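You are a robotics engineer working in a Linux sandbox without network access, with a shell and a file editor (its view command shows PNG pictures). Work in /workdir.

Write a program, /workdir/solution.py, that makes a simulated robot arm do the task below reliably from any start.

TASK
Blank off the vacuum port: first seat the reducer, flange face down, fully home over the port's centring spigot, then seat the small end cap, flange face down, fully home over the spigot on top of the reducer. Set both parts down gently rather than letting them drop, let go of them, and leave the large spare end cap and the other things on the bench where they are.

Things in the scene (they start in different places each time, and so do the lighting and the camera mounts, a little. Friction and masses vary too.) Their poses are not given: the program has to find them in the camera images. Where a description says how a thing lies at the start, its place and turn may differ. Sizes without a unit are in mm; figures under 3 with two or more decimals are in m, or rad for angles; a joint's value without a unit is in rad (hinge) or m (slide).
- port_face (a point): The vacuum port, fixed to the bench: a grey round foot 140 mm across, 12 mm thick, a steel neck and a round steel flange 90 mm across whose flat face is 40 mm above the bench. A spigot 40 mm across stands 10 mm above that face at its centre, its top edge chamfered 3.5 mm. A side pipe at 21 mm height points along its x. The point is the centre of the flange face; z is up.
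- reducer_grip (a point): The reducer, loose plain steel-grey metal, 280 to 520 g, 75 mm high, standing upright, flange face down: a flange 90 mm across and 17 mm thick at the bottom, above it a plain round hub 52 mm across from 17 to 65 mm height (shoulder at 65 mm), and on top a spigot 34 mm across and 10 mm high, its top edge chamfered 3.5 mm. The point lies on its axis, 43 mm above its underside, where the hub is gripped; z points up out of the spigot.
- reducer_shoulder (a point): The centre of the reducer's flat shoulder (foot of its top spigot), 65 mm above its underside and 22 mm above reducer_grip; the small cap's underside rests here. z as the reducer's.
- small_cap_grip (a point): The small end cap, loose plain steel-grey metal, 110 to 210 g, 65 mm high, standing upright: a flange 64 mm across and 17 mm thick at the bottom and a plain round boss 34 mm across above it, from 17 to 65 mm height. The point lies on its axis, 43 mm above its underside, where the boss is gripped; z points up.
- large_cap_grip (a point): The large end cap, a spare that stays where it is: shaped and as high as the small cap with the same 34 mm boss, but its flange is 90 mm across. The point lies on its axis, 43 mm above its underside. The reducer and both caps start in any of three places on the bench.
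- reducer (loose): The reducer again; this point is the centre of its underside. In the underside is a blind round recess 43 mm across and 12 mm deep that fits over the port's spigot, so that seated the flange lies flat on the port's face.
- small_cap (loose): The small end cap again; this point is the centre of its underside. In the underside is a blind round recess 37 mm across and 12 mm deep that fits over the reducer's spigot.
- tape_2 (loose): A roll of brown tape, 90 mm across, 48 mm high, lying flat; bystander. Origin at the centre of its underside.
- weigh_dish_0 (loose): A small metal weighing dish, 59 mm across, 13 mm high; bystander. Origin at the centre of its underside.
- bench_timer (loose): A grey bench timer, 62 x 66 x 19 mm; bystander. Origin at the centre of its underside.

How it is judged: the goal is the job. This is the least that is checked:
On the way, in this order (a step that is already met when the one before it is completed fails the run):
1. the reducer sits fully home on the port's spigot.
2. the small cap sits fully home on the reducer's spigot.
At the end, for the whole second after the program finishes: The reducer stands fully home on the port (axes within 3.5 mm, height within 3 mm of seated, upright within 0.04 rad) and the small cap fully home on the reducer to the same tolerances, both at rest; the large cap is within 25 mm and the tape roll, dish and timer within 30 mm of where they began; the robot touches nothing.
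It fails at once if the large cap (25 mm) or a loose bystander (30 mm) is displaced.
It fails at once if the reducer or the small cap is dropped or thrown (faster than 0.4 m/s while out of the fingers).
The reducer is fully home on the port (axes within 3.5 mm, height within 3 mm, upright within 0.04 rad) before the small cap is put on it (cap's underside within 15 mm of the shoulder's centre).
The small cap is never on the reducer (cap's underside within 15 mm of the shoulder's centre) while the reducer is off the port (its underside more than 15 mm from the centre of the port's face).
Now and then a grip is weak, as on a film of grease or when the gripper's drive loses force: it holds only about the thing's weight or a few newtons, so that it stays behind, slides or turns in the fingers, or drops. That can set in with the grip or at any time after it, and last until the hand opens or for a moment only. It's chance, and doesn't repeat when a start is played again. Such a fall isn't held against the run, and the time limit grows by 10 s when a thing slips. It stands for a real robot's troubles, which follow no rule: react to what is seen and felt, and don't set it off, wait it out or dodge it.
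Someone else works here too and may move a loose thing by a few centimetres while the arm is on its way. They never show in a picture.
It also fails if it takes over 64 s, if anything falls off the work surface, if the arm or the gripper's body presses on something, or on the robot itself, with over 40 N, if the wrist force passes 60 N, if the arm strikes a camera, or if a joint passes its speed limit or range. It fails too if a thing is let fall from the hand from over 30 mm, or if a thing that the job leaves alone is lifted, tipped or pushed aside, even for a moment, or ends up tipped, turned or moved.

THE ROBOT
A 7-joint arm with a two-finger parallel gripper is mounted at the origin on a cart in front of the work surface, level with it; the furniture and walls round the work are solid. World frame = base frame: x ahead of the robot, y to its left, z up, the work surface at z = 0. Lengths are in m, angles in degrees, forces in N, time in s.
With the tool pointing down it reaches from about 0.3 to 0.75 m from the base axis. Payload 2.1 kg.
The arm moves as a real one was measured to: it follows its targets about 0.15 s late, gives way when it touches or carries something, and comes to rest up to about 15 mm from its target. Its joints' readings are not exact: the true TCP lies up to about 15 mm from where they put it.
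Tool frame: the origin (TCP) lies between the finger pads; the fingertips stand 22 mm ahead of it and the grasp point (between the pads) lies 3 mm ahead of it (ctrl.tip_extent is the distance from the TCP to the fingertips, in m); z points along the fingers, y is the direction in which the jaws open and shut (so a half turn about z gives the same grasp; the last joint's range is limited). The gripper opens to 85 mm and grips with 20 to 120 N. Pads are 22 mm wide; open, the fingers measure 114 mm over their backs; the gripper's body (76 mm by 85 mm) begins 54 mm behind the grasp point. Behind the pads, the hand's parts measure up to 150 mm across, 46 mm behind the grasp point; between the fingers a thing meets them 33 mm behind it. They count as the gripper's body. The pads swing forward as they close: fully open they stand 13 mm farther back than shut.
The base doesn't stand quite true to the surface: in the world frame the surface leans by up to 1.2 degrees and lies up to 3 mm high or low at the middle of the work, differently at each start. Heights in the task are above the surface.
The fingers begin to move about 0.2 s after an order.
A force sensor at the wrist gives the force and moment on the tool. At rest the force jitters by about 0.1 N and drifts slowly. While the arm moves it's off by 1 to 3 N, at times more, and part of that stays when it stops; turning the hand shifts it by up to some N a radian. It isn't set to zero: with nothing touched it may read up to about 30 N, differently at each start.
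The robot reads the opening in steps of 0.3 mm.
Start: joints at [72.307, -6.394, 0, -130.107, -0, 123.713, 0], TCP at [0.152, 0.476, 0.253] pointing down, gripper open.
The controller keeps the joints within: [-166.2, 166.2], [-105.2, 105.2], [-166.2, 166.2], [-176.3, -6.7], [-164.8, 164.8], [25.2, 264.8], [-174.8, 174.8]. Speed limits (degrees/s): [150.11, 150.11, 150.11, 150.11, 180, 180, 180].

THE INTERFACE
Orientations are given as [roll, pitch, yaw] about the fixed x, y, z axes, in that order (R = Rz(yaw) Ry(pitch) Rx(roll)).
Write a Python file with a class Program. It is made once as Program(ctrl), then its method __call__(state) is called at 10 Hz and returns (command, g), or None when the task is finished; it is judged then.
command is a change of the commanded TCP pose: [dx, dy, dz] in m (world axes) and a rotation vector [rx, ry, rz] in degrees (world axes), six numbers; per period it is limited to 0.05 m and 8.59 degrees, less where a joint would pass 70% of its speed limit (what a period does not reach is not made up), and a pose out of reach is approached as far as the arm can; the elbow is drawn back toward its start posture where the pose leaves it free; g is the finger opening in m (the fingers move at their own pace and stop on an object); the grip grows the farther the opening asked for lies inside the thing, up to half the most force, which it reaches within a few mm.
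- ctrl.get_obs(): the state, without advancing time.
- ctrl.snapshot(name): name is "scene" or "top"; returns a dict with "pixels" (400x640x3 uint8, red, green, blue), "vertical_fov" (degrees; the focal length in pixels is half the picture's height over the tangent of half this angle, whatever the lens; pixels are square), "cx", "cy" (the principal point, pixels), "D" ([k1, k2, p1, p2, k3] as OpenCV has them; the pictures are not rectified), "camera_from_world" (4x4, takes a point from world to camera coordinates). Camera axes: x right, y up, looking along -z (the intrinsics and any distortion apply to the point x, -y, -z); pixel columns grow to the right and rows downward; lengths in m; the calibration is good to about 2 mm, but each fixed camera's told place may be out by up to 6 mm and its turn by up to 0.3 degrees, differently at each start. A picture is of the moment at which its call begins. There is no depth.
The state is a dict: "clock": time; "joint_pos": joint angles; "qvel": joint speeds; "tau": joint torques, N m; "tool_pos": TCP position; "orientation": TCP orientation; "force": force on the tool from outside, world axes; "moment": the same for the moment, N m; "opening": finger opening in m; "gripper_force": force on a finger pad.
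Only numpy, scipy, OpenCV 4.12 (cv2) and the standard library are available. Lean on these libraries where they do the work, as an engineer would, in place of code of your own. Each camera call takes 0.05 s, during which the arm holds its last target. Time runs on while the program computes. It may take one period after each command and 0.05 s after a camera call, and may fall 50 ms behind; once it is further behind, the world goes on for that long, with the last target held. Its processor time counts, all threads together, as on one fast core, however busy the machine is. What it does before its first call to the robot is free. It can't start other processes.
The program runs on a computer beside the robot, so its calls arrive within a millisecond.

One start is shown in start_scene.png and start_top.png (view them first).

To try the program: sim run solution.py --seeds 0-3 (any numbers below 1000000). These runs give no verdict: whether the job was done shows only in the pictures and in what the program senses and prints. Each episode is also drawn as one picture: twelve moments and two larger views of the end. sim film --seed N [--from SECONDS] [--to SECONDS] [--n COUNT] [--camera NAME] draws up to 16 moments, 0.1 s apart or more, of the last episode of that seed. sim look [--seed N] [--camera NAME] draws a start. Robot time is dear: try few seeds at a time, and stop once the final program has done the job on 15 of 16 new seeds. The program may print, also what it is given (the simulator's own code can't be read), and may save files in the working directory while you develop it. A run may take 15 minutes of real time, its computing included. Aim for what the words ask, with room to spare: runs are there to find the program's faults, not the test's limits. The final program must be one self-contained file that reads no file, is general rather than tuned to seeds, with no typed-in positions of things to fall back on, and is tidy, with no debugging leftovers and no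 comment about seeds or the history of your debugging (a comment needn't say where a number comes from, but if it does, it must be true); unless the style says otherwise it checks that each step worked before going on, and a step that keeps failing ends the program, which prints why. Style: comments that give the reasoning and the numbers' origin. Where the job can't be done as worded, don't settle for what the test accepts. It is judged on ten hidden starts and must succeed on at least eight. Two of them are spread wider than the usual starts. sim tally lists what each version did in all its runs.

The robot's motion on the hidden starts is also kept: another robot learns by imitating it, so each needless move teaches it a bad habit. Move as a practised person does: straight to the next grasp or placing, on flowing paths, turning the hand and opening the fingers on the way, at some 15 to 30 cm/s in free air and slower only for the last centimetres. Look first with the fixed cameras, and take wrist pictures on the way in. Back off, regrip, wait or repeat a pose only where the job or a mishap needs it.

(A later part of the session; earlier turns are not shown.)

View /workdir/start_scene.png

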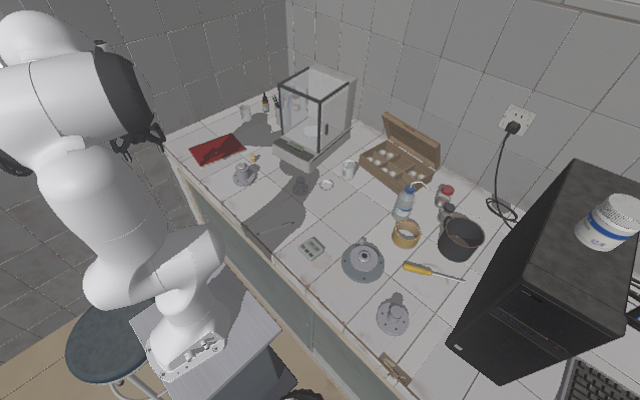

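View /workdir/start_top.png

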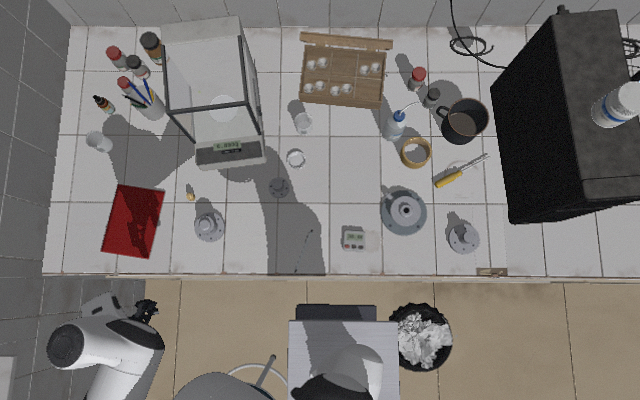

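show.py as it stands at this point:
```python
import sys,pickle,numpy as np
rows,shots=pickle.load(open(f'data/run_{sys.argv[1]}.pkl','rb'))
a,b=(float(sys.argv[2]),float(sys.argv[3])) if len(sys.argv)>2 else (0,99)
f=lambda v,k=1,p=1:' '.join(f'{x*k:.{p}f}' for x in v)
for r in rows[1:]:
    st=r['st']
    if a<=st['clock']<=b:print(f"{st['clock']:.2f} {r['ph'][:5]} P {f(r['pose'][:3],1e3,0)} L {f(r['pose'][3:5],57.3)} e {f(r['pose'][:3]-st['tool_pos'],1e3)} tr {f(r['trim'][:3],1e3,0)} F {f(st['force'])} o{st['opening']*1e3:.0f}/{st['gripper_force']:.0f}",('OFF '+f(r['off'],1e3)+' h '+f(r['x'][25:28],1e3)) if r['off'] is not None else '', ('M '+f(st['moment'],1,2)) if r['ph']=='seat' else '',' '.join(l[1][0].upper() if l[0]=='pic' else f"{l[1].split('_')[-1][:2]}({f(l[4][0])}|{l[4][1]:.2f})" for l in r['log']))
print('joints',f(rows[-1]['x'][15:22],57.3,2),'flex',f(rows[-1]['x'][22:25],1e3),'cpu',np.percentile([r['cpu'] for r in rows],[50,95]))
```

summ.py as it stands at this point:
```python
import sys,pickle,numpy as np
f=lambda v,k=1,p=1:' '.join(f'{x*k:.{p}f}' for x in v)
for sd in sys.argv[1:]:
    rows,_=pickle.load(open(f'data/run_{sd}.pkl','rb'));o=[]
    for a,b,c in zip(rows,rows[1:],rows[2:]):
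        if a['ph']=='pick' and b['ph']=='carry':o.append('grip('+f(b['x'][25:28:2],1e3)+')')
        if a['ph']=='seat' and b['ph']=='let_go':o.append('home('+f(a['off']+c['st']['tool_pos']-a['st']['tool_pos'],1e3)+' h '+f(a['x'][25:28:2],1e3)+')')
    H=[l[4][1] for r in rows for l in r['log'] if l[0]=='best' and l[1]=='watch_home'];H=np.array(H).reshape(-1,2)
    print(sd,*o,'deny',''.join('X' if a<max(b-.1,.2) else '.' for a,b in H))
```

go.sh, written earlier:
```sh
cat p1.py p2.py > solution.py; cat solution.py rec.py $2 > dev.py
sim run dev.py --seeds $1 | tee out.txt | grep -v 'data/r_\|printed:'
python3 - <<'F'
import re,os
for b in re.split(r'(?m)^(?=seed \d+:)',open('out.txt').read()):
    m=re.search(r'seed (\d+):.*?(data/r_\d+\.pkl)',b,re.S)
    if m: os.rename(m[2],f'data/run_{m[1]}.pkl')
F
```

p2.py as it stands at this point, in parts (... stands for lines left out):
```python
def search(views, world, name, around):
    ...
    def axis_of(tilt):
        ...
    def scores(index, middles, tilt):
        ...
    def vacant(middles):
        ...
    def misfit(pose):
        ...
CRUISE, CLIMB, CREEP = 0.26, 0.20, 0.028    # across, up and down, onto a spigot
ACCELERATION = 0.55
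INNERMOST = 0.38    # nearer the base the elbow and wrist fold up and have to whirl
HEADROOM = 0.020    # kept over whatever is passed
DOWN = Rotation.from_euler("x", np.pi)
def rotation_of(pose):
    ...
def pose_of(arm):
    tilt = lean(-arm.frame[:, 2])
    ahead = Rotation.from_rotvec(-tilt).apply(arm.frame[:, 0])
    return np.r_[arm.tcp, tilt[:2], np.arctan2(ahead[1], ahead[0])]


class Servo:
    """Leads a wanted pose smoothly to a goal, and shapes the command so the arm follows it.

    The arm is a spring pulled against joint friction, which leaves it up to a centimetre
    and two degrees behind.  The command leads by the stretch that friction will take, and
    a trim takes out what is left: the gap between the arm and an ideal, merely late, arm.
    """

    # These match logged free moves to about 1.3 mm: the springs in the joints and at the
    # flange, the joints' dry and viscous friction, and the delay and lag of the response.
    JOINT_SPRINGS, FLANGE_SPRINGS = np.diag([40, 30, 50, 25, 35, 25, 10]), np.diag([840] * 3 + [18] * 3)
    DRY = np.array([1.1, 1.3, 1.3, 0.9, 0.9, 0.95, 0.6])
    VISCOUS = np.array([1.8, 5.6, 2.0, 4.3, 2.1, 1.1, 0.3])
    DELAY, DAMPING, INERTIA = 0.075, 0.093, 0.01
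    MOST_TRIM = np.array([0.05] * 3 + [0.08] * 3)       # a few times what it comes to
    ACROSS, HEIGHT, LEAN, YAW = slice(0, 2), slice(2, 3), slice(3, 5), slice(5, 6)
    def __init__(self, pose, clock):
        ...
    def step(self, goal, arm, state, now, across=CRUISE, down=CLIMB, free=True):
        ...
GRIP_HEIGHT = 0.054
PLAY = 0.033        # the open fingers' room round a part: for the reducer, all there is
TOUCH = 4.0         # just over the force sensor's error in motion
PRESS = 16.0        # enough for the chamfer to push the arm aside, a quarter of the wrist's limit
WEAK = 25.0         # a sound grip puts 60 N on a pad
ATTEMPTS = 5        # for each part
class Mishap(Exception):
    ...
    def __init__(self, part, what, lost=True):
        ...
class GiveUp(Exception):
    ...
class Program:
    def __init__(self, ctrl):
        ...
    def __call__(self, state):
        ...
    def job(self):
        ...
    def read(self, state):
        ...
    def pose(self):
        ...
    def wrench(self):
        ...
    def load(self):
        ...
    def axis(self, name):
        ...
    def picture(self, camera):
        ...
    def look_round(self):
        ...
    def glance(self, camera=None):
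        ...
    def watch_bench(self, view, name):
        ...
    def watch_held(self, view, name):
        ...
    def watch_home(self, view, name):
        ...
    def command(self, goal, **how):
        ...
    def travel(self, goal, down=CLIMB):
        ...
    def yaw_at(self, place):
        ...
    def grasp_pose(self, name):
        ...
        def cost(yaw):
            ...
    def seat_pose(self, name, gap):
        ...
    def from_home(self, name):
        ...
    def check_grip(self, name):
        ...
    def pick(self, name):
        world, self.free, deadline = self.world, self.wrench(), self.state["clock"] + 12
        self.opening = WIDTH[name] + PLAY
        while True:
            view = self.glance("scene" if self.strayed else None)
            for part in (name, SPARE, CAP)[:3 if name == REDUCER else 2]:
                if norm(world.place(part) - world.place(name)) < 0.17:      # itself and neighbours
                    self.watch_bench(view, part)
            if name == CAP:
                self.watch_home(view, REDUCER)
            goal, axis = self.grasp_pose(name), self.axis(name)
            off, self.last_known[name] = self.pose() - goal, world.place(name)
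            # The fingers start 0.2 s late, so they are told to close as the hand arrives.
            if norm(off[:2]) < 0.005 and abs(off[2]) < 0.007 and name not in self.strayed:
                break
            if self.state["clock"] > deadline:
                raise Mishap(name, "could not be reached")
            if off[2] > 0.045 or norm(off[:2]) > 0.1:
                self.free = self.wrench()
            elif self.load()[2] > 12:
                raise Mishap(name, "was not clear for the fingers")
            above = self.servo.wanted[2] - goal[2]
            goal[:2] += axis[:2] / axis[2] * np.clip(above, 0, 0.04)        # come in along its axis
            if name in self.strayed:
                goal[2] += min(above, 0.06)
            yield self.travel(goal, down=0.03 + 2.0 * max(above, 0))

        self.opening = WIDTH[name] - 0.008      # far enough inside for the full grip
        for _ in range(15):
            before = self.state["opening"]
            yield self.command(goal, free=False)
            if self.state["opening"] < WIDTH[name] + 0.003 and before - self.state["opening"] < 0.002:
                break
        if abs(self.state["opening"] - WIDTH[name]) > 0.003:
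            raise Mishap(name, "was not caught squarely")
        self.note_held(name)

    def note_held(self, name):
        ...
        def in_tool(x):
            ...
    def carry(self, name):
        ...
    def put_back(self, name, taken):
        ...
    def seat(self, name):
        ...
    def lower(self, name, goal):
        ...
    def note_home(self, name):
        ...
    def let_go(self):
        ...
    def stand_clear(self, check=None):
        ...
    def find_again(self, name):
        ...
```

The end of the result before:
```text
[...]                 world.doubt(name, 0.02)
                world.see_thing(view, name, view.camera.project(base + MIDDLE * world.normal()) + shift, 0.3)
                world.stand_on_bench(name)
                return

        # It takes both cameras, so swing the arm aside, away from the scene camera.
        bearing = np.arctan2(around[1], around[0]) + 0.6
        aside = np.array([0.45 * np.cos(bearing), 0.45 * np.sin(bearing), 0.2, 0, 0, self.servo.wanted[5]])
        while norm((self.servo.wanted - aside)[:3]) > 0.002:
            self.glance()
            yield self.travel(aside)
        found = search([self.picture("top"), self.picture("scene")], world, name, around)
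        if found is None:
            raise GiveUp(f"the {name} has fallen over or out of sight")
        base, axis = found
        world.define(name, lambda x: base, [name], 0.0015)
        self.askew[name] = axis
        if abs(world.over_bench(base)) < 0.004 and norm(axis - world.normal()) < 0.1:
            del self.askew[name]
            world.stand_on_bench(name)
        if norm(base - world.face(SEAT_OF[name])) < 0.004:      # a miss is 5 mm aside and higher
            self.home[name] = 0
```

```bash
cd /workdir && sed -n 298,345p p2.py; cat go.sh; cat inj_aim.py; python3 show.py 101 | cut -c1-200 | sed -n 1,3p; python3 show.py 101 | wc -l
```

```bash
cd /workdir && python3 show.py 101 12 18 | cut -c1-220
```

```text

    def watch_held(self, view, name):
        """Measure where the part sits in the fingers; a weak grip lets it slide along them."""
        world, axis = self.world, -view.arm.frame @ [np.sin(self.grip_tilt), 0, np.cos(self.grip_tilt)]
        base = world.held()
        edges = view.outline(name, base, axis) if view.name == "scene" else None
        middle, seat = base + MIDDLE * axis, world.face(SEAT_OF[name])
        # In front of its seat, which is of the same steel and shape, the edges get mixed up.
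        if edges is None or norm(view.camera.project(base) - view.camera.project(seat)) < 22:
            return
        patch, down = Patch(view.pixels, edges[0], 12, thin_edges), -view.camera.slope(middle) @ axis
        shift, score = patch.best(*edges, grid(0.5, 0.5))

        # A slide has to show at the flange's lower rim too: where the flange is evenly shaded,
        # the outline's upper rim would settle on that edge and pass for a slide of 17 mm.
        slides = np.arange(0, 0.035, 0.002)[:, None, None] * down + grid(0.5, 0.5)
        slid, slid_score = patch.best(*edges, slides.reshape(-1, 2))
        depth = edges[0] @ down / norm(down)
        rim = [part[depth > depth.max() - 0.012 * norm(down)] for part in edges]
        (was, now), (rim_was, rim_now) = (patch.scores(*part, np.array([[0, 0], slid])) for part in (edges, rim))
        if slid @ down > 0.8 * norm(down) and now > max(SEEN, was + 0.1) and rim_now > max(0.4, rim_was):
            shift, score = slid, slid_score
            world.doubt("held", [0.0005, 0, 0.02])
        if score > SEEN:
            world.see(view, lambda x: world.held(x, MIDDLE), ("joints", "flex", "held"),
                      view.camera.project(middle) + shift, 0.5)

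    def watch_home(self, view, name):
        """Check that a released part stays home.

        In the arm's shadow it has few edges, so a picture only denies it if the outline
        fits clearly better elsewhere or hardly at all, and it takes three in a row.
        """
        world, seat = self.world, self.world.face(SEAT_OF[name])
        edges = view.outline(name, seat, world.normal())
        if edges is None:
            return
        patch, pixel = Patch(view.pixels, edges[0], 8, thin_edges), norm(seat - view.camera.eye) / view.camera.focal
        shift, here = patch.best(*edges, grid(0.001, 0.0005) / pixel)
        there = patch.best(*edges, grid(7, 0.6))[1]
        self.home[name] = self.home[name] + 1 if here < max(there - 0.1, 0.2) else 0
        if self.home[name] == 3:
            raise Mishap(name, "is not home after its release")
        if here > 0.45:
            world.see_thing(view, name, view.camera.project(seat + MIDDLE * world.normal()) + shift, 0.5)

    # --- moving

cat p1.py p2.py > solution.py; cat solution.py rec.py $2 > dev.py
sim run dev.py --seeds $1 | tee out.txt | grep -v 'data/r_\|printed:'
python3 - <<'F'
import re,os,glob,pickle
for b in re.split(r'(?m)^(?=seed \d+:)',open('out.txt').read()):
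    m=re.search(r'seed (\d+):.*?(data/r_\d+\.pkl)',b,re.S)
    if m:
        F=sorted(glob.glob(m[2]+'*'));L=[pickle.load(open(f,'rb')) for f in F];pickle.dump((L[0],sum(L[1:],[])),open(f'data/run_{m[1]}.pkl','wb'));[os.remove(f) for f in F]
F
_sp=_P.seat_pose
def _f(s,n,g):
    p=_sp(s,n,g);a=s.scene_eye[0]*3000+2*(n==CAP);p[:2]+=.0075*np.array([np.cos(a),np.sin(a)]);return p
_P.seat_pose=_f
_fh=_P.from_home
def _g(s,n):
    a=s.scene_eye[0]*3000+2*(n==CAP);return _fh(s,n)-.0075*np.array([np.cos(a),np.sin(a),0])*(_sys._getframe(1).f_code.co_name=='carry')
_P.from_home=_g
0.56 pick P 147 476 248 L -0.6 0.2 e -5.3 -0.3 -2.8 tr 5 -0 2 F 4.7 -8.6 -2.3 o85/0   S co(7.7 4.2|0.06) ha(-0.3 0.3|0.40) be(0.2 -0.2|0.59) be(0.1 -0.1|0.59)
0.71 pick P 157 467 247 L -1.2 -0.9 e -5.5 -0.1 -2.7 tr 5 -1 3 F 5.2 -7.5 -2.7 o85/0   T co(-0.2 1.0|0.66) be(0.3 -0.2|0.59) be(0.3 -0.2|0.59)
0.86 pick P 176 444 248 L -1.0 -1.2 e -5.3 0.2 -2.5 tr 4 -2 4 F 5.0 -7.3 -3.3 o85/0   S co(5.6 -0.9|0.15) ha(-0.1 -0.1|0.42) be(0.2 -0.2|0.60) be(0.1 -0.2|0.60)
146
```

```text
12.06 pick P 443 250 54 L -0.4 -0.8 e -4.7 5.5 -2.8 tr 7 -4 4 F 5.5 -8.5 -2.2 o67/0   S co(-0.6 0.1|0.44) ha(0.3 0.1|0.54) be(0.2 0.0|0.45) be(0.2 0.0|0.45) ho(0.0 0.1|0.51) ho(0.0 0.2|0.51)
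12.21 pick P 444 252 48 L -0.4 -0.7 e -4.8 5.5 -2.8 tr 7 -4 4 F 5.2 -8.5 -2.4 o67/0   
12.31 pick P 444 253 47 L -0.5 -0.6 e -4.8 5.5 -2.8 tr 7 -4 4 F 5.9 -8.5 -2.6 o67/0   
12.41 pick P 445 253 48 L -0.4 -0.7 e -4.8 5.5 -2.8 tr 7 -4 4 F 5.6 -8.2 -2.2 o54/0   
12.51 pick P 445 252 48 L -0.5 -0.7 e -4.8 5.5 -2.8 tr 7 -4 4 F 5.7 -8.6 -2.3 o39/0   
12.61 pick P 446 253 49 L -0.5 -0.9 e -4.8 5.5 -2.8 tr 7 -4 4 F 6.2 -8.1 -2.3 o32/60   
12.71 carry P 446 253 49 L -0.5 -0.9 e -4.8 5.7 -2.8 tr 5 -5 5 F 5.4 -8.5 -3.4 o32/60 OFF -100.9 235.7 -109.1 h -3.6 0.0 52.8  T co(-0.2 0.1|0.78)
12.86 carry P 446 253 49 L -0.5 -0.9 e -4.6 5.6 -2.8 tr 4 -6 6 F 5.6 -8.2 -2.6 o32/60 OFF -101.0 236.1 -109.1 h -3.5 -0.0 52.8  S co(-0.5 0.1|0.42) ha(0.3 -0.2|0.52) he(-0.1 -0.2|0.55) he(0.1 -0.2|0.55)
13.01 carry P 445 252 55 L -0.6 -0.5 e -4.6 5.5 -2.8 tr 4 -6 7 F 5.7 -8.3 -4.6 o33/18 OFF -102.1 234.8 -102.5 h -3.5 -0.0 52.8  S co(-0.5 0.1|0.47) ha(0.3 0.0|0.53) he(0.0 0.0|0.59) he(0.0 0.0|0.59)
13.16 carry P 445 251 81 L -0.9 -0.3 e -4.4 5.5 -2.9 tr 3 -6 8 F 6.0 -8.7 -3.5 o33/18 OFF -102.8 234.0 -76.8 h -3.5 -0.0 52.8  
13.26 carry P 446 252 100 L -1.0 -0.7 e -4.4 5.5 -3.0 tr 3 -6 6 F 5.1 -7.9 -2.4 o33/18 OFF -101.8 234.6 -57.6 h -3.5 -0.0 52.8  
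13.36 carry P 446 252 111 L -0.9 -1.1 e -4.3 5.5 -3.0 tr 3 -6 4 F 5.2 -8.6 -1.2 o33/18 OFF -100.7 235.6 -46.7 h -3.5 -0.0 52.8  
13.46 carry P 446 252 110 L -0.9 -0.9 e -4.3 5.5 -3.0 tr 3 -6 3 F 5.8 -8.7 -1.7 o33/18 OFF -101.3 235.4 -47.6 h -3.5 -0.0 52.8  
13.56 carry P 445 252 100 L -0.7 -0.8 e -4.4 5.4 -3.0 tr 4 -6 3 F 5.6 -9.5 -2.2 o33/18 OFF -101.9 234.9 -57.9 h -3.5 -0.0 52.8  
13.66 carry P 445 252 84 L -0.4 -0.8 e -4.4 5.4 -2.9 tr 4 -5 3 F 5.8 -9.5 -3.8 o33/18 OFF -101.8 235.1 -74.1 h -3.5 -0.0 52.8  
13.76 carry P 445 252 68 L -0.2 -0.7 e -4.5 5.4 -2.9 tr 4 -5 5 F 6.1 -8.3 -4.6 o33/18 OFF -101.9 235.2 -90.1 h -3.5 -0.0 52.8  
13.86 carry P 445 252 57 L -0.1 -0.7 e -4.6 5.4 -2.8 tr 4 -5 7 F 5.1 -8.7 -4.4 o33/18 OFF -102.2 235.5 -100.9 h -3.5 -0.0 52.8  
13.96 carry P 445 252 52 L -0.2 -0.8 e -4.6 5.4 -2.8 tr 5 -5 8 F 5.3 -7.9 -4.6 o33/18 OFF -102.2 235.9 -105.8 h -3.5 -0.0 52.8  
14.06 carry P 445 253 51 L -0.3 -1.0 e -4.6 5.4 -2.8 tr 5 -5 8 F 5.4 -8.6 -4.0 o33/18 OFF -101.9 236.1 -106.9 h -3.5 -0.0 52.8  
14.16 carry P 445 253 51 L -0.4 -1.1 e -4.6 5.4 -2.8 tr 6 -5 7 F 5.3 -8.6 -3.5 o33/18 OFF -101.7 236.1 -107.0 h -3.5 -0.0 52.8  
14.26 carry P 445 253 50 L -0.5 -1.1 e -4.6 5.4 -2.8 tr 6 -5 7 F 5.2 -8.2 -3.2 o33/18   
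14.36 carry P 445 253 50 L -0.5 -1.1 e -4.6 5.4 -2.8 tr 6 -5 7 F 5.6 -8.6 -3.8 o33/18   
14.46 carry P 445 253 50 L -0.5 -1.1 e -4.6 5.4 -2.8 tr 6 -5 7 F 5.3 -8.7 -3.6 o33/18   
14.56 pick P 445 253 51 L -0.5 -1.2 e -4.8 5.6 -2.9 tr 6 -5 7 F 5.2 -8.4 -1.8 o46/0   T co(-0.2 0.3|0.78) ho(0.1 -0.1|0.68) ho(0.1 -0.1|0.69)
14.71 pick P 446 253 52 L -0.5 -1.3 e -4.8 5.6 -2.9 tr 6 -5 7 F 5.1 -8.6 -2.0 o66/0   
14.81 pick P 446 253 52 L -0.5 -1.3 e -4.8 5.6 -2.9 tr 6 -5 7 F 5.0 -8.1 -2.3 o67/0   
14.91 pick P 446 252 52 L -0.5 -1.3 e -4.8 5.6 -2.9 tr 6 -5 7 F 5.6 -8.3 -2.1 o54/0   
15.01 pick P 446 252 52 L -0.5 -1.3 e -4.8 5.6 -2.9 tr 6 -5 7 F 5.8 -8.5 -2.1 o39/0   
15.11 pick P 446 252 53 L -0.4 -1.4 e -4.8 5.6 -2.9 tr 6 -5 7 F 5.8 -8.5 -2.5 o32/59   
15.21 carry P 446 252 53 L -0.4 -1.3 e -4.5 5.3 -2.9 tr 4 -6 5 F 5.5 -8.5 -3.9 o32/59 OFF -99.7 236.0 -109.0 h -2.8 0.0 56.7  S co(-0.2 0.0|0.51) ha(0.4 0.0|0.52) he(0.1 -0.3|0.54) he(0.1 -0.2|0.54)
15.36 carry P 446 252 52 L -0.5 -1.3 e -4.4 5.2 -2.9 tr 3 -6 5 F 5.5 -8.1 -2.9 o32/59 OFF -99.9 235.7 -109.4 h -2.5 0.0 56.7  S co(-0.3 0.0|0.53) ha(0.3 0.0|0.53) he(0.1 -0.1|0.52) he(0.1 -0.1|0.52)
15.51 carry P 445 250 57 L -0.7 -0.9 e -4.5 5.3 -3.0 tr 3 -6 7 F 5.9 -8.6 -5.0 o32/59 OFF -101.6 233.9 -104.2 h -2.6 0.0 56.7  T co(-0.3 0.3|0.78)
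15.66 carry P 444 249 81 L -1.0 -0.7 e -4.2 5.3 -2.9 tr 3 -6 7 F 5.7 -8.3 -4.9 o32/59 OFF -102.6 233.0 -81.2 h -2.5 0.0 56.7  S co(0.3 -0.2|0.58) ha(0.1 -0.1|0.50) he(-0.1 0.0|0.57) he(-0.1 0.0|0.57)
15.81 carry P 443 249 117 L -1.1 -1.0 e -4.1 5.5 -2.8 tr 3 -6 7 F 4.8 -7.0 -4.0 o32/59 OFF -103.4 233.0 -44.3 h -2.5 0.0 56.8  S co(-0.3 -0.2|0.58) ha(-0.1 -0.2|0.48) he(-0.1 -0.1|0.51) he(-0.1 -0.1|0.51)
15.96 carry P 445 239 153 L -0.9 -1.3 e -4.1 5.8 -2.9 tr 3 -5 6 F 4.4 -9.0 -1.6 o32/59 OFF -101.5 222.6 -8.8 h -2.5 0.0 56.8  T co(-0.3 0.4|0.75)
16.11 carry P 453 215 177 L -0.6 -1.4 e -3.8 6.5 -2.7 tr 4 -4 5 F 5.6 -8.1 -2.1 o32/59 OFF -93.2 198.7 15.3 h -2.7 -0.0 56.6  S co(0.1 -0.2|0.56) ha(-0.1 -0.2|0.51) he(-0.5 0.0|0.59) he(-0.5 0.0|0.59)
16.26 carry P 468 181 187 L -0.4 -1.5 e -3.3 7.1 -2.5 tr 5 -4 4 F 6.2 -9.4 -2.8 o32/59 OFF -78.4 165.2 25.6 h -2.8 -0.0 56.6  S co(0.3 -0.2|0.53) ha(-0.1 -0.3|0.49) he(-0.2 -0.1|0.61) he(-0.2 -0.1|0.61)
16.41 carry P 483 144 189 L -0.1 -1.5 e -3.1 7.2 -2.4 tr 6 -4 4 F 5.1 -8.3 -3.2 o32/59 OFF -63.0 128.9 26.9 h -2.7 -0.0 56.6  T co(0.2 0.3|0.78)
16.56 carry P 501 112 187 L 0.0 -1.6 e -2.7 7.8 -2.5 tr 7 -5 3 F 5.9 -7.6 -3.7 o32/59 OFF -45.4 96.6 25.7 h -2.7 -0.0 56.6  S co(-0.2 0.2|0.59) ha(0.0 -0.1|0.47) he(-0.2 0.0|0.53) he(-0.2 0.0|0.53)
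16.71 carry P 519 80 193 L -0.2 -1.2 e -2.4 8.4 -2.7 tr 7 -6 3 F 6.1 -9.1 -4.5 o32/59 OFF -27.6 64.9 31.2 h -2.8 -0.0 56.5  S co(-0.2 0.2|0.75) ha(0.0 0.0|0.48) he(-0.3 0.0|0.63) he(-0.3 0.0|0.63)
16.86 carry P 535 50 204 L -0.3 -1.1 e -2.0 8.5 -2.6 tr 7 -7 3 F 6.4 -9.4 -2.7 o32/60 OFF -12.0 34.8 42.0 h -2.8 -0.1 56.5  T co(0.3 0.0|0.78)
17.01 carry P 546 28 203 L -0.2 -0.9 e -1.7 8.9 -2.5 tr 5 -8 3 F 5.9 -8.9 -3.0 o32/60 OFF -1.1 12.8 41.8 h -2.8 -0.0 56.6  S co(0.5 0.1|0.40) ha(-0.1 -0.2|0.46)
17.16 carry P 552 17 194 L -0.0 -0.6 e -1.5 9.0 -2.5 tr 4 -9 5 F 6.4 -9.5 -2.9 o32/60 OFF 4.3 2.0 31.9 h -2.8 -0.0 56.6  S co(0.4 0.3|0.47) ha(0.0 -0.2|0.46)
17.31 carry P 554 15 184 L -0.1 -0.7 e -1.6 8.9 -2.5 tr 1 -9 6 F 6.3 -8.5 -3.6 o32/60 OFF 6.3 -0.2 22.1 h -2.8 -0.0 56.6  T co(0.1 0.1|0.81)
17.46 carry P 552 16 178 L -0.1 -0.9 e -1.6 8.9 -2.6 tr -1 -10 7 F 5.7 -8.1 -3.6 o32/60 OFF 5.3 0.8 16.8 h -2.8 -0.0 56.5  S co(-0.3 0.4|0.61) ha(0.0 0.0|0.47)
17.61 carry P 551 16 175 L -0.1 -1.0 e -1.5 8.8 -2.6 tr -2 -10 8 F 5.8 -8.1 -3.9 o32/60 OFF 4.0 1.1 13.2 h -2.8 -0.0 56.5  S co(0.5 0.1|0.67) ha(0.1 -0.1|0.47)
17.76 seat P 549 16 171 L -0.1 -1.1 e -1.6 8.8 -2.6 tr -3 -10 9 F 5.5 -8.8 -3.5 o32/60 OFF 2.3 1.0 9.8 h -2.8 -0.0 56.6 M 0.13 0.26 -0.44 T co(0.1 0.1|0.79)
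17.91 seat P 548 16 170 L -0.0 -1.1 e -1.6 8.7 -2.6 tr -4 -10 10 F 5.8 -8.5 -3.6 o32/60 OFF 1.3 1.2 8.6 h -2.8 -0.0 56.6 M 0.13 0.24 -0.45 
joints 0.51 0.09 0.20 -0.23 0.12 -0.02 -0.01 flex 0.5 1.7 -0.4 cpu [0.02444096 0.0745291 ]
```

```bash
cd /workdir && python3 - <<'E'
s=open('p2.py').read()
s=s.replace("""            for part in (name, SPARE, CAP)[:3 if name == REDUCER else 2]:
""","""            for part in (REDUCER, SPARE, CAP) if name == REDUCER else (CAP, SPARE):
""")
s=s.replace("""    # These match logged free moves to about 1.3 mm: the springs in the joints and at the
    # flange, the joints' dry and viscous friction, and the delay and lag of the response.""","""    # Chosen to match logged free moves: the springs in the joints and at the flange, the
    # joints' dry and viscous friction, and the delay and lag of the response.""")
open('p2.py','w').write(s)
E
bash go.sh 102-103 inj_aim.py; python3 summ.py 102 103; for n in 102 103; do python3 show.py $n | grep seat | cut -c1-150 | awk '{print $1, $18,$19,$20,$21,$22,$23,$24,$25,$26}' | awk 'NR%2==1'; done
```

```text
seed 102: ran (35.91 s, 1.36 s of it while the program computed)
  peaks (forces smoothed over 0.04 s; joint_speed as a share of its limit): {'wrist_N': 12.09, 'joint_speed': 0.56}; upsets: ['reducer was moved 26 mm at 1.4 s']
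    The reducer would not go over its spigot.
    The small cap was gripped too weakly.
    Both parts are home.
seed 103: ran (26.67 s, 0.62 s of it while the program computed)
  peaks (forces smoothed over 0.04 s; joint_speed as a share of its limit): {'wrist_N': 13.17, 'joint_speed': 0.36}; upsets: ['reducer was moved 18 mm at 1.2 s']
    The small cap would not go over its spigot.
    Stopped: the small cap has fallen over or out of sight.
seed 102 drawn, picture: /workdir/pics/film_97_102.png
seed 103 drawn, picture: /workdir/pics/film_97_103.png
2 run
102 grip(-1.1 52.9) home(21.8 3.7 9.3 h -2.0 52.5) grip(0.1 52.2) home(6.0 2.9 -1.3 h 0.1 52.3) grip(-1.1 50.7) grip(0.9 53.4) home(-1.7 2.3 0.9 h 1.0 59.7) deny ..............
103 grip(-1.3 52.5) home(0.9 -2.4 -0.2 h -1.3 51.9) grip(-2.4 54.3) home(18.5 -22.9 10.3 h -2.5 53.3) deny ................
6.22 F 4.7 -3.6 -4.7 o50/64 OFF 7.5 3.0 11.0
6.47 F 4.8 -4.2 -3.0 o50/64 OFF 6.7 3.6 9.7
6.67 F 3.0 -3.8 5.6 o50/65 OFF 7.8 4.3 9.5
6.87 F 3.0 -3.0 7.2 o50/65 OFF 7.8 4.2 9.4
7.07 F 3.0 -2.1 8.3 o50/65 OFF 7.9 4.1 9.3
7.27 F 3.2 -2.5 8.9 o50/65 OFF 8.1 3.9 9.3
7.47 F 5.5 -3.8 -5.6 o50/64 OFF 7.6 2.8 10.3
7.67 F 5.5 -3.5 -4.4 o50/64 OFF 8.4 2.6 16.0
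7.87 F 5.2 -3.6 -4.6 o50/64 OFF 8.3 2.8 15.9
8.07 F 5.1 -3.8 -5.4 o50/64 OFF 8.1 3.7 15.6
8.27 F 5.1 -3.6 -4.7 o50/64 OFF 8.0 4.0 15.2
8.47 F 5.1 -3.7 -4.5 o50/64 OFF 8.8 3.6 13.7
8.67 F 4.5 -3.2 0.6 o50/64 OFF 12.8 3.8 9.6
8.87 F 3.0 -3.2 8.3 o50/65 OFF 14.3 4.0 9.4
9.07 F 2.7 -3.2 9.7 o50/65 OFF 14.3 4.1 9.3
9.27 F 2.5 -3.1 10.5 o50/65 OFF 14.3 4.1 9.2
9.47 F 1.3 -3.2 9.4 o50/65 OFF 14.5 4.2 9.3
9.67 F 5.9 -3.5 -5.2 o50/64 OFF 18.5 3.7 10.4
9.87 F 5.1 -3.7 -4.6 o50/64 OFF 19.8 3.7 11.7
10.07 F 4.9 -3.3 -4.9 o50/64 OFF 19.8 3.3 11.7
10.27 F 4.9 -3.3 -4.8 o50/64 OFF 19.7 3.2 11.6
10.47 F 5.2 -3.2 -4.8 o50/64 OFF 18.3 3.2 11.0
10.67 F 4.9 -3.6 -4.5 o50/64 OFF 16.3 3.2 12.0
10.87 F 5.4 -2.9 -0.8 o50/64 OFF 16.0 3.2 9.8
11.07 F 3.4 -3.6 5.0 o50/65 OFF 16.3 3.5 9.5
11.27 F 3.0 -3.8 7.7 o50/65 OFF 16.4 3.5 9.4
11.47 F 2.7 -3.9 9.2 o50/65 OFF 16.4 3.6 9.4
11.67 F 2.7 -3.9 9.4 o50/65 OFF 16.5 3.6 9.4
11.87 F 4.7 -3.5 -5.4 o50/64 OFF 15.7 3.5 10.6
12.07 F 5.0 -3.3 -4.2 o50/64 OFF 16.2 4.2 15.4
12.27 F 4.9 -3.7 -4.9 o50/64 OFF 16.3 3.6 15.5
12.47 F 5.0 -3.6 -4.8 o50/64 OFF 17.0 3.3 15.9
12.67 F 4.9 -3.5 -4.5 o50/64 OFF 18.1 3.6 14.8
12.87 F 5.0 -3.7 -4.4 o50/64 OFF 19.2 3.5 12.2
13.07 F 4.3 -3.2 0.3 o50/64 OFF 21.6 3.6 9.6
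13.27 F 3.2 -3.4 5.6 o50/65 OFF 21.8 3.6 9.4
13.47 F 3.6 -3.5 7.0 o50/65 OFF 21.7 3.7 9.4
24.01 F 5.1 -4.5 -4.9 o50/63 OFF 4.9 2.3 10.7
24.26 F 4.8 -3.5 -4.0 o50/63 OFF 6.0 2.0 11.9
24.46 F 5.9 -2.9 -4.0 o50/63 OFF 6.9 2.2 7.7
24.66 F 4.0 -3.2 -4.8 o50/63 OFF 5.4 2.7 -0.4
32.21 F 5.4 -3.7 -3.3 o31/63 OFF -4.0 5.5 17.3
32.46 F 5.2 -3.7 -3.0 o31/63 OFF -3.4 3.9 13.6
32.66 F 4.4 -3.8 1.2 o31/63 OFF -3.9 4.1 11.1
32.86 F 3.3 -3.2 6.6 o31/64 OFF -3.3 4.1 10.6
33.06 F 3.2 -3.7 7.7 o31/64 OFF -2.8 4.0 10.2
33.26 F 7.5 -4.9 -1.9 o31/63 OFF -2.1 2.9 6.4
33.46 F 4.4 -5.4 6.4 o31/64 OFF -1.7 2.4 0.9
6.28 F 0.6 -0.3 2.2 o50/64 OFF -5.2 -1.8 14.0
6.53 F 1.1 -0.5 2.2 o50/64 OFF -7.8 -3.6 9.8
6.72 F 0.3 -0.5 7.5 o50/64 OFF -6.8 -4.2 9.2
6.92 F -1.0 -0.2 13.1 o50/65 OFF -5.2 -4.3 8.7
7.12 F -0.4 -0.2 13.0 o50/65 OFF -4.0 -4.4 8.1
7.33 F 4.6 -0.1 7.8 o50/64 OFF -1.2 -3.3 5.5
7.53 F 0.6 0.9 12.9 o50/65 OFF 1.0 -2.4 -0.1
14.57 F 1.4 -0.9 6.1 o32/60 OFF 7.6 -3.5 10.9
14.78 F 0.4 -0.1 11.7 o32/60 OFF 7.7 -3.4 10.6
14.97 F 0.6 0.4 15.0 o32/61 OFF 7.7 -3.4 10.4
15.18 F 0.4 1.4 17.4 o32/61 OFF 7.7 -3.4 10.3
15.38 F 0.2 1.7 18.6 o32/61 OFF 7.7 -3.5 10.3
15.57 F 0.5 1.5 8.7 o32/60 OFF 7.6 -5.5 10.9
15.78 F 1.2 -1.4 4.5 o32/59 OFF 5.1 -17.2 13.5
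15.97 F 1.0 -0.6 4.2 o32/59 OFF 6.6 -15.8 14.9
16.18 F 0.7 -0.1 4.5 o32/59 OFF 8.6 -13.6 16.6
16.38 F 0.7 -0.6 5.0 o32/59 OFF 9.0 -15.1 16.6
16.57 F 0.8 -0.7 4.7 o32/59 OFF 9.8 -13.9 14.2
16.77 F 1.2 -0.6 4.8 o32/59 OFF 11.0 -13.1 11.6
16.98 F -0.1 0.1 12.0 o32/60 OFF 12.0 -13.2 10.5
17.18 F -0.1 -0.8 14.9 o32/60 OFF 12.0 -13.2 10.4
17.38 F -0.3 -0.7 16.8 o32/61 OFF 12.0 -13.1 10.2
17.57 F -0.6 -0.7 18.2 o32/61 OFF 12.0 -13.1 10.2
17.77 F 0.3 0.7 10.2 o32/60 OFF 13.0 -14.0 10.6
17.98 F 0.8 -1.0 4.6 o32/59 OFF 13.2 -18.9 12.7
18.18 F 0.8 -0.3 4.7 o32/59 OFF 13.9 -18.2 13.4
18.38 F 1.0 -0.4 4.2 o32/59 OFF 13.8 -18.8 13.4
18.57 F 1.0 -0.6 4.9 o32/59 OFF 13.7 -19.8 13.4
18.77 F 0.8 -0.2 4.7 o32/59 OFF 13.5 -20.2 13.3
18.98 F 1.1 -0.1 5.3 o32/59 OFF 14.3 -20.2 11.7
19.18 F 1.1 -0.4 12.7 o32/60 OFF 16.4 -20.0 10.9
19.38 F 0.7 -0.6 15.3 o32/61 OFF 16.4 -20.0 10.9
19.57 F 0.3 -0.8 17.1 o32/61 OFF 16.4 -19.9 10.9
19.77 F 0.3 -0.7 17.3 o32/61 OFF 16.5 -19.9 10.9
19.98 F 0.9 -0.4 4.1 o32/59 OFF 14.4 -21.1 11.6
20.18 F 1.2 -0.3 4.6 o32/59 OFF 14.8 -21.9 15.5
20.38 F 1.4 -0.3 4.5 o32/59 OFF 14.9 -22.0 18.0
20.57 F 1.2 -0.8 4.7 o32/59 OFF 15.4 -22.4 18.2
20.77 F 1.0 -0.4 4.5 o32/59 OFF 17.1 -22.6 13.7
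20.98 F 1.2 -0.6 4.6 o32/59 OFF 18.7 -22.7 12.6
21.18 F 0.8 -0.4 8.9 o32/60 OFF 18.5 -22.9 10.7
21.38 F 1.7 -0.7 12.0 o32/60 OFF 18.5 -22.9 10.5
21.57 F 1.7 -0.6 14.4 o32/60 OFF 18.4 -22.9 10.4
21.77 F 1.3 -0.8 16.4 o32/61 OFF 18.4 -22.9 10.3
```

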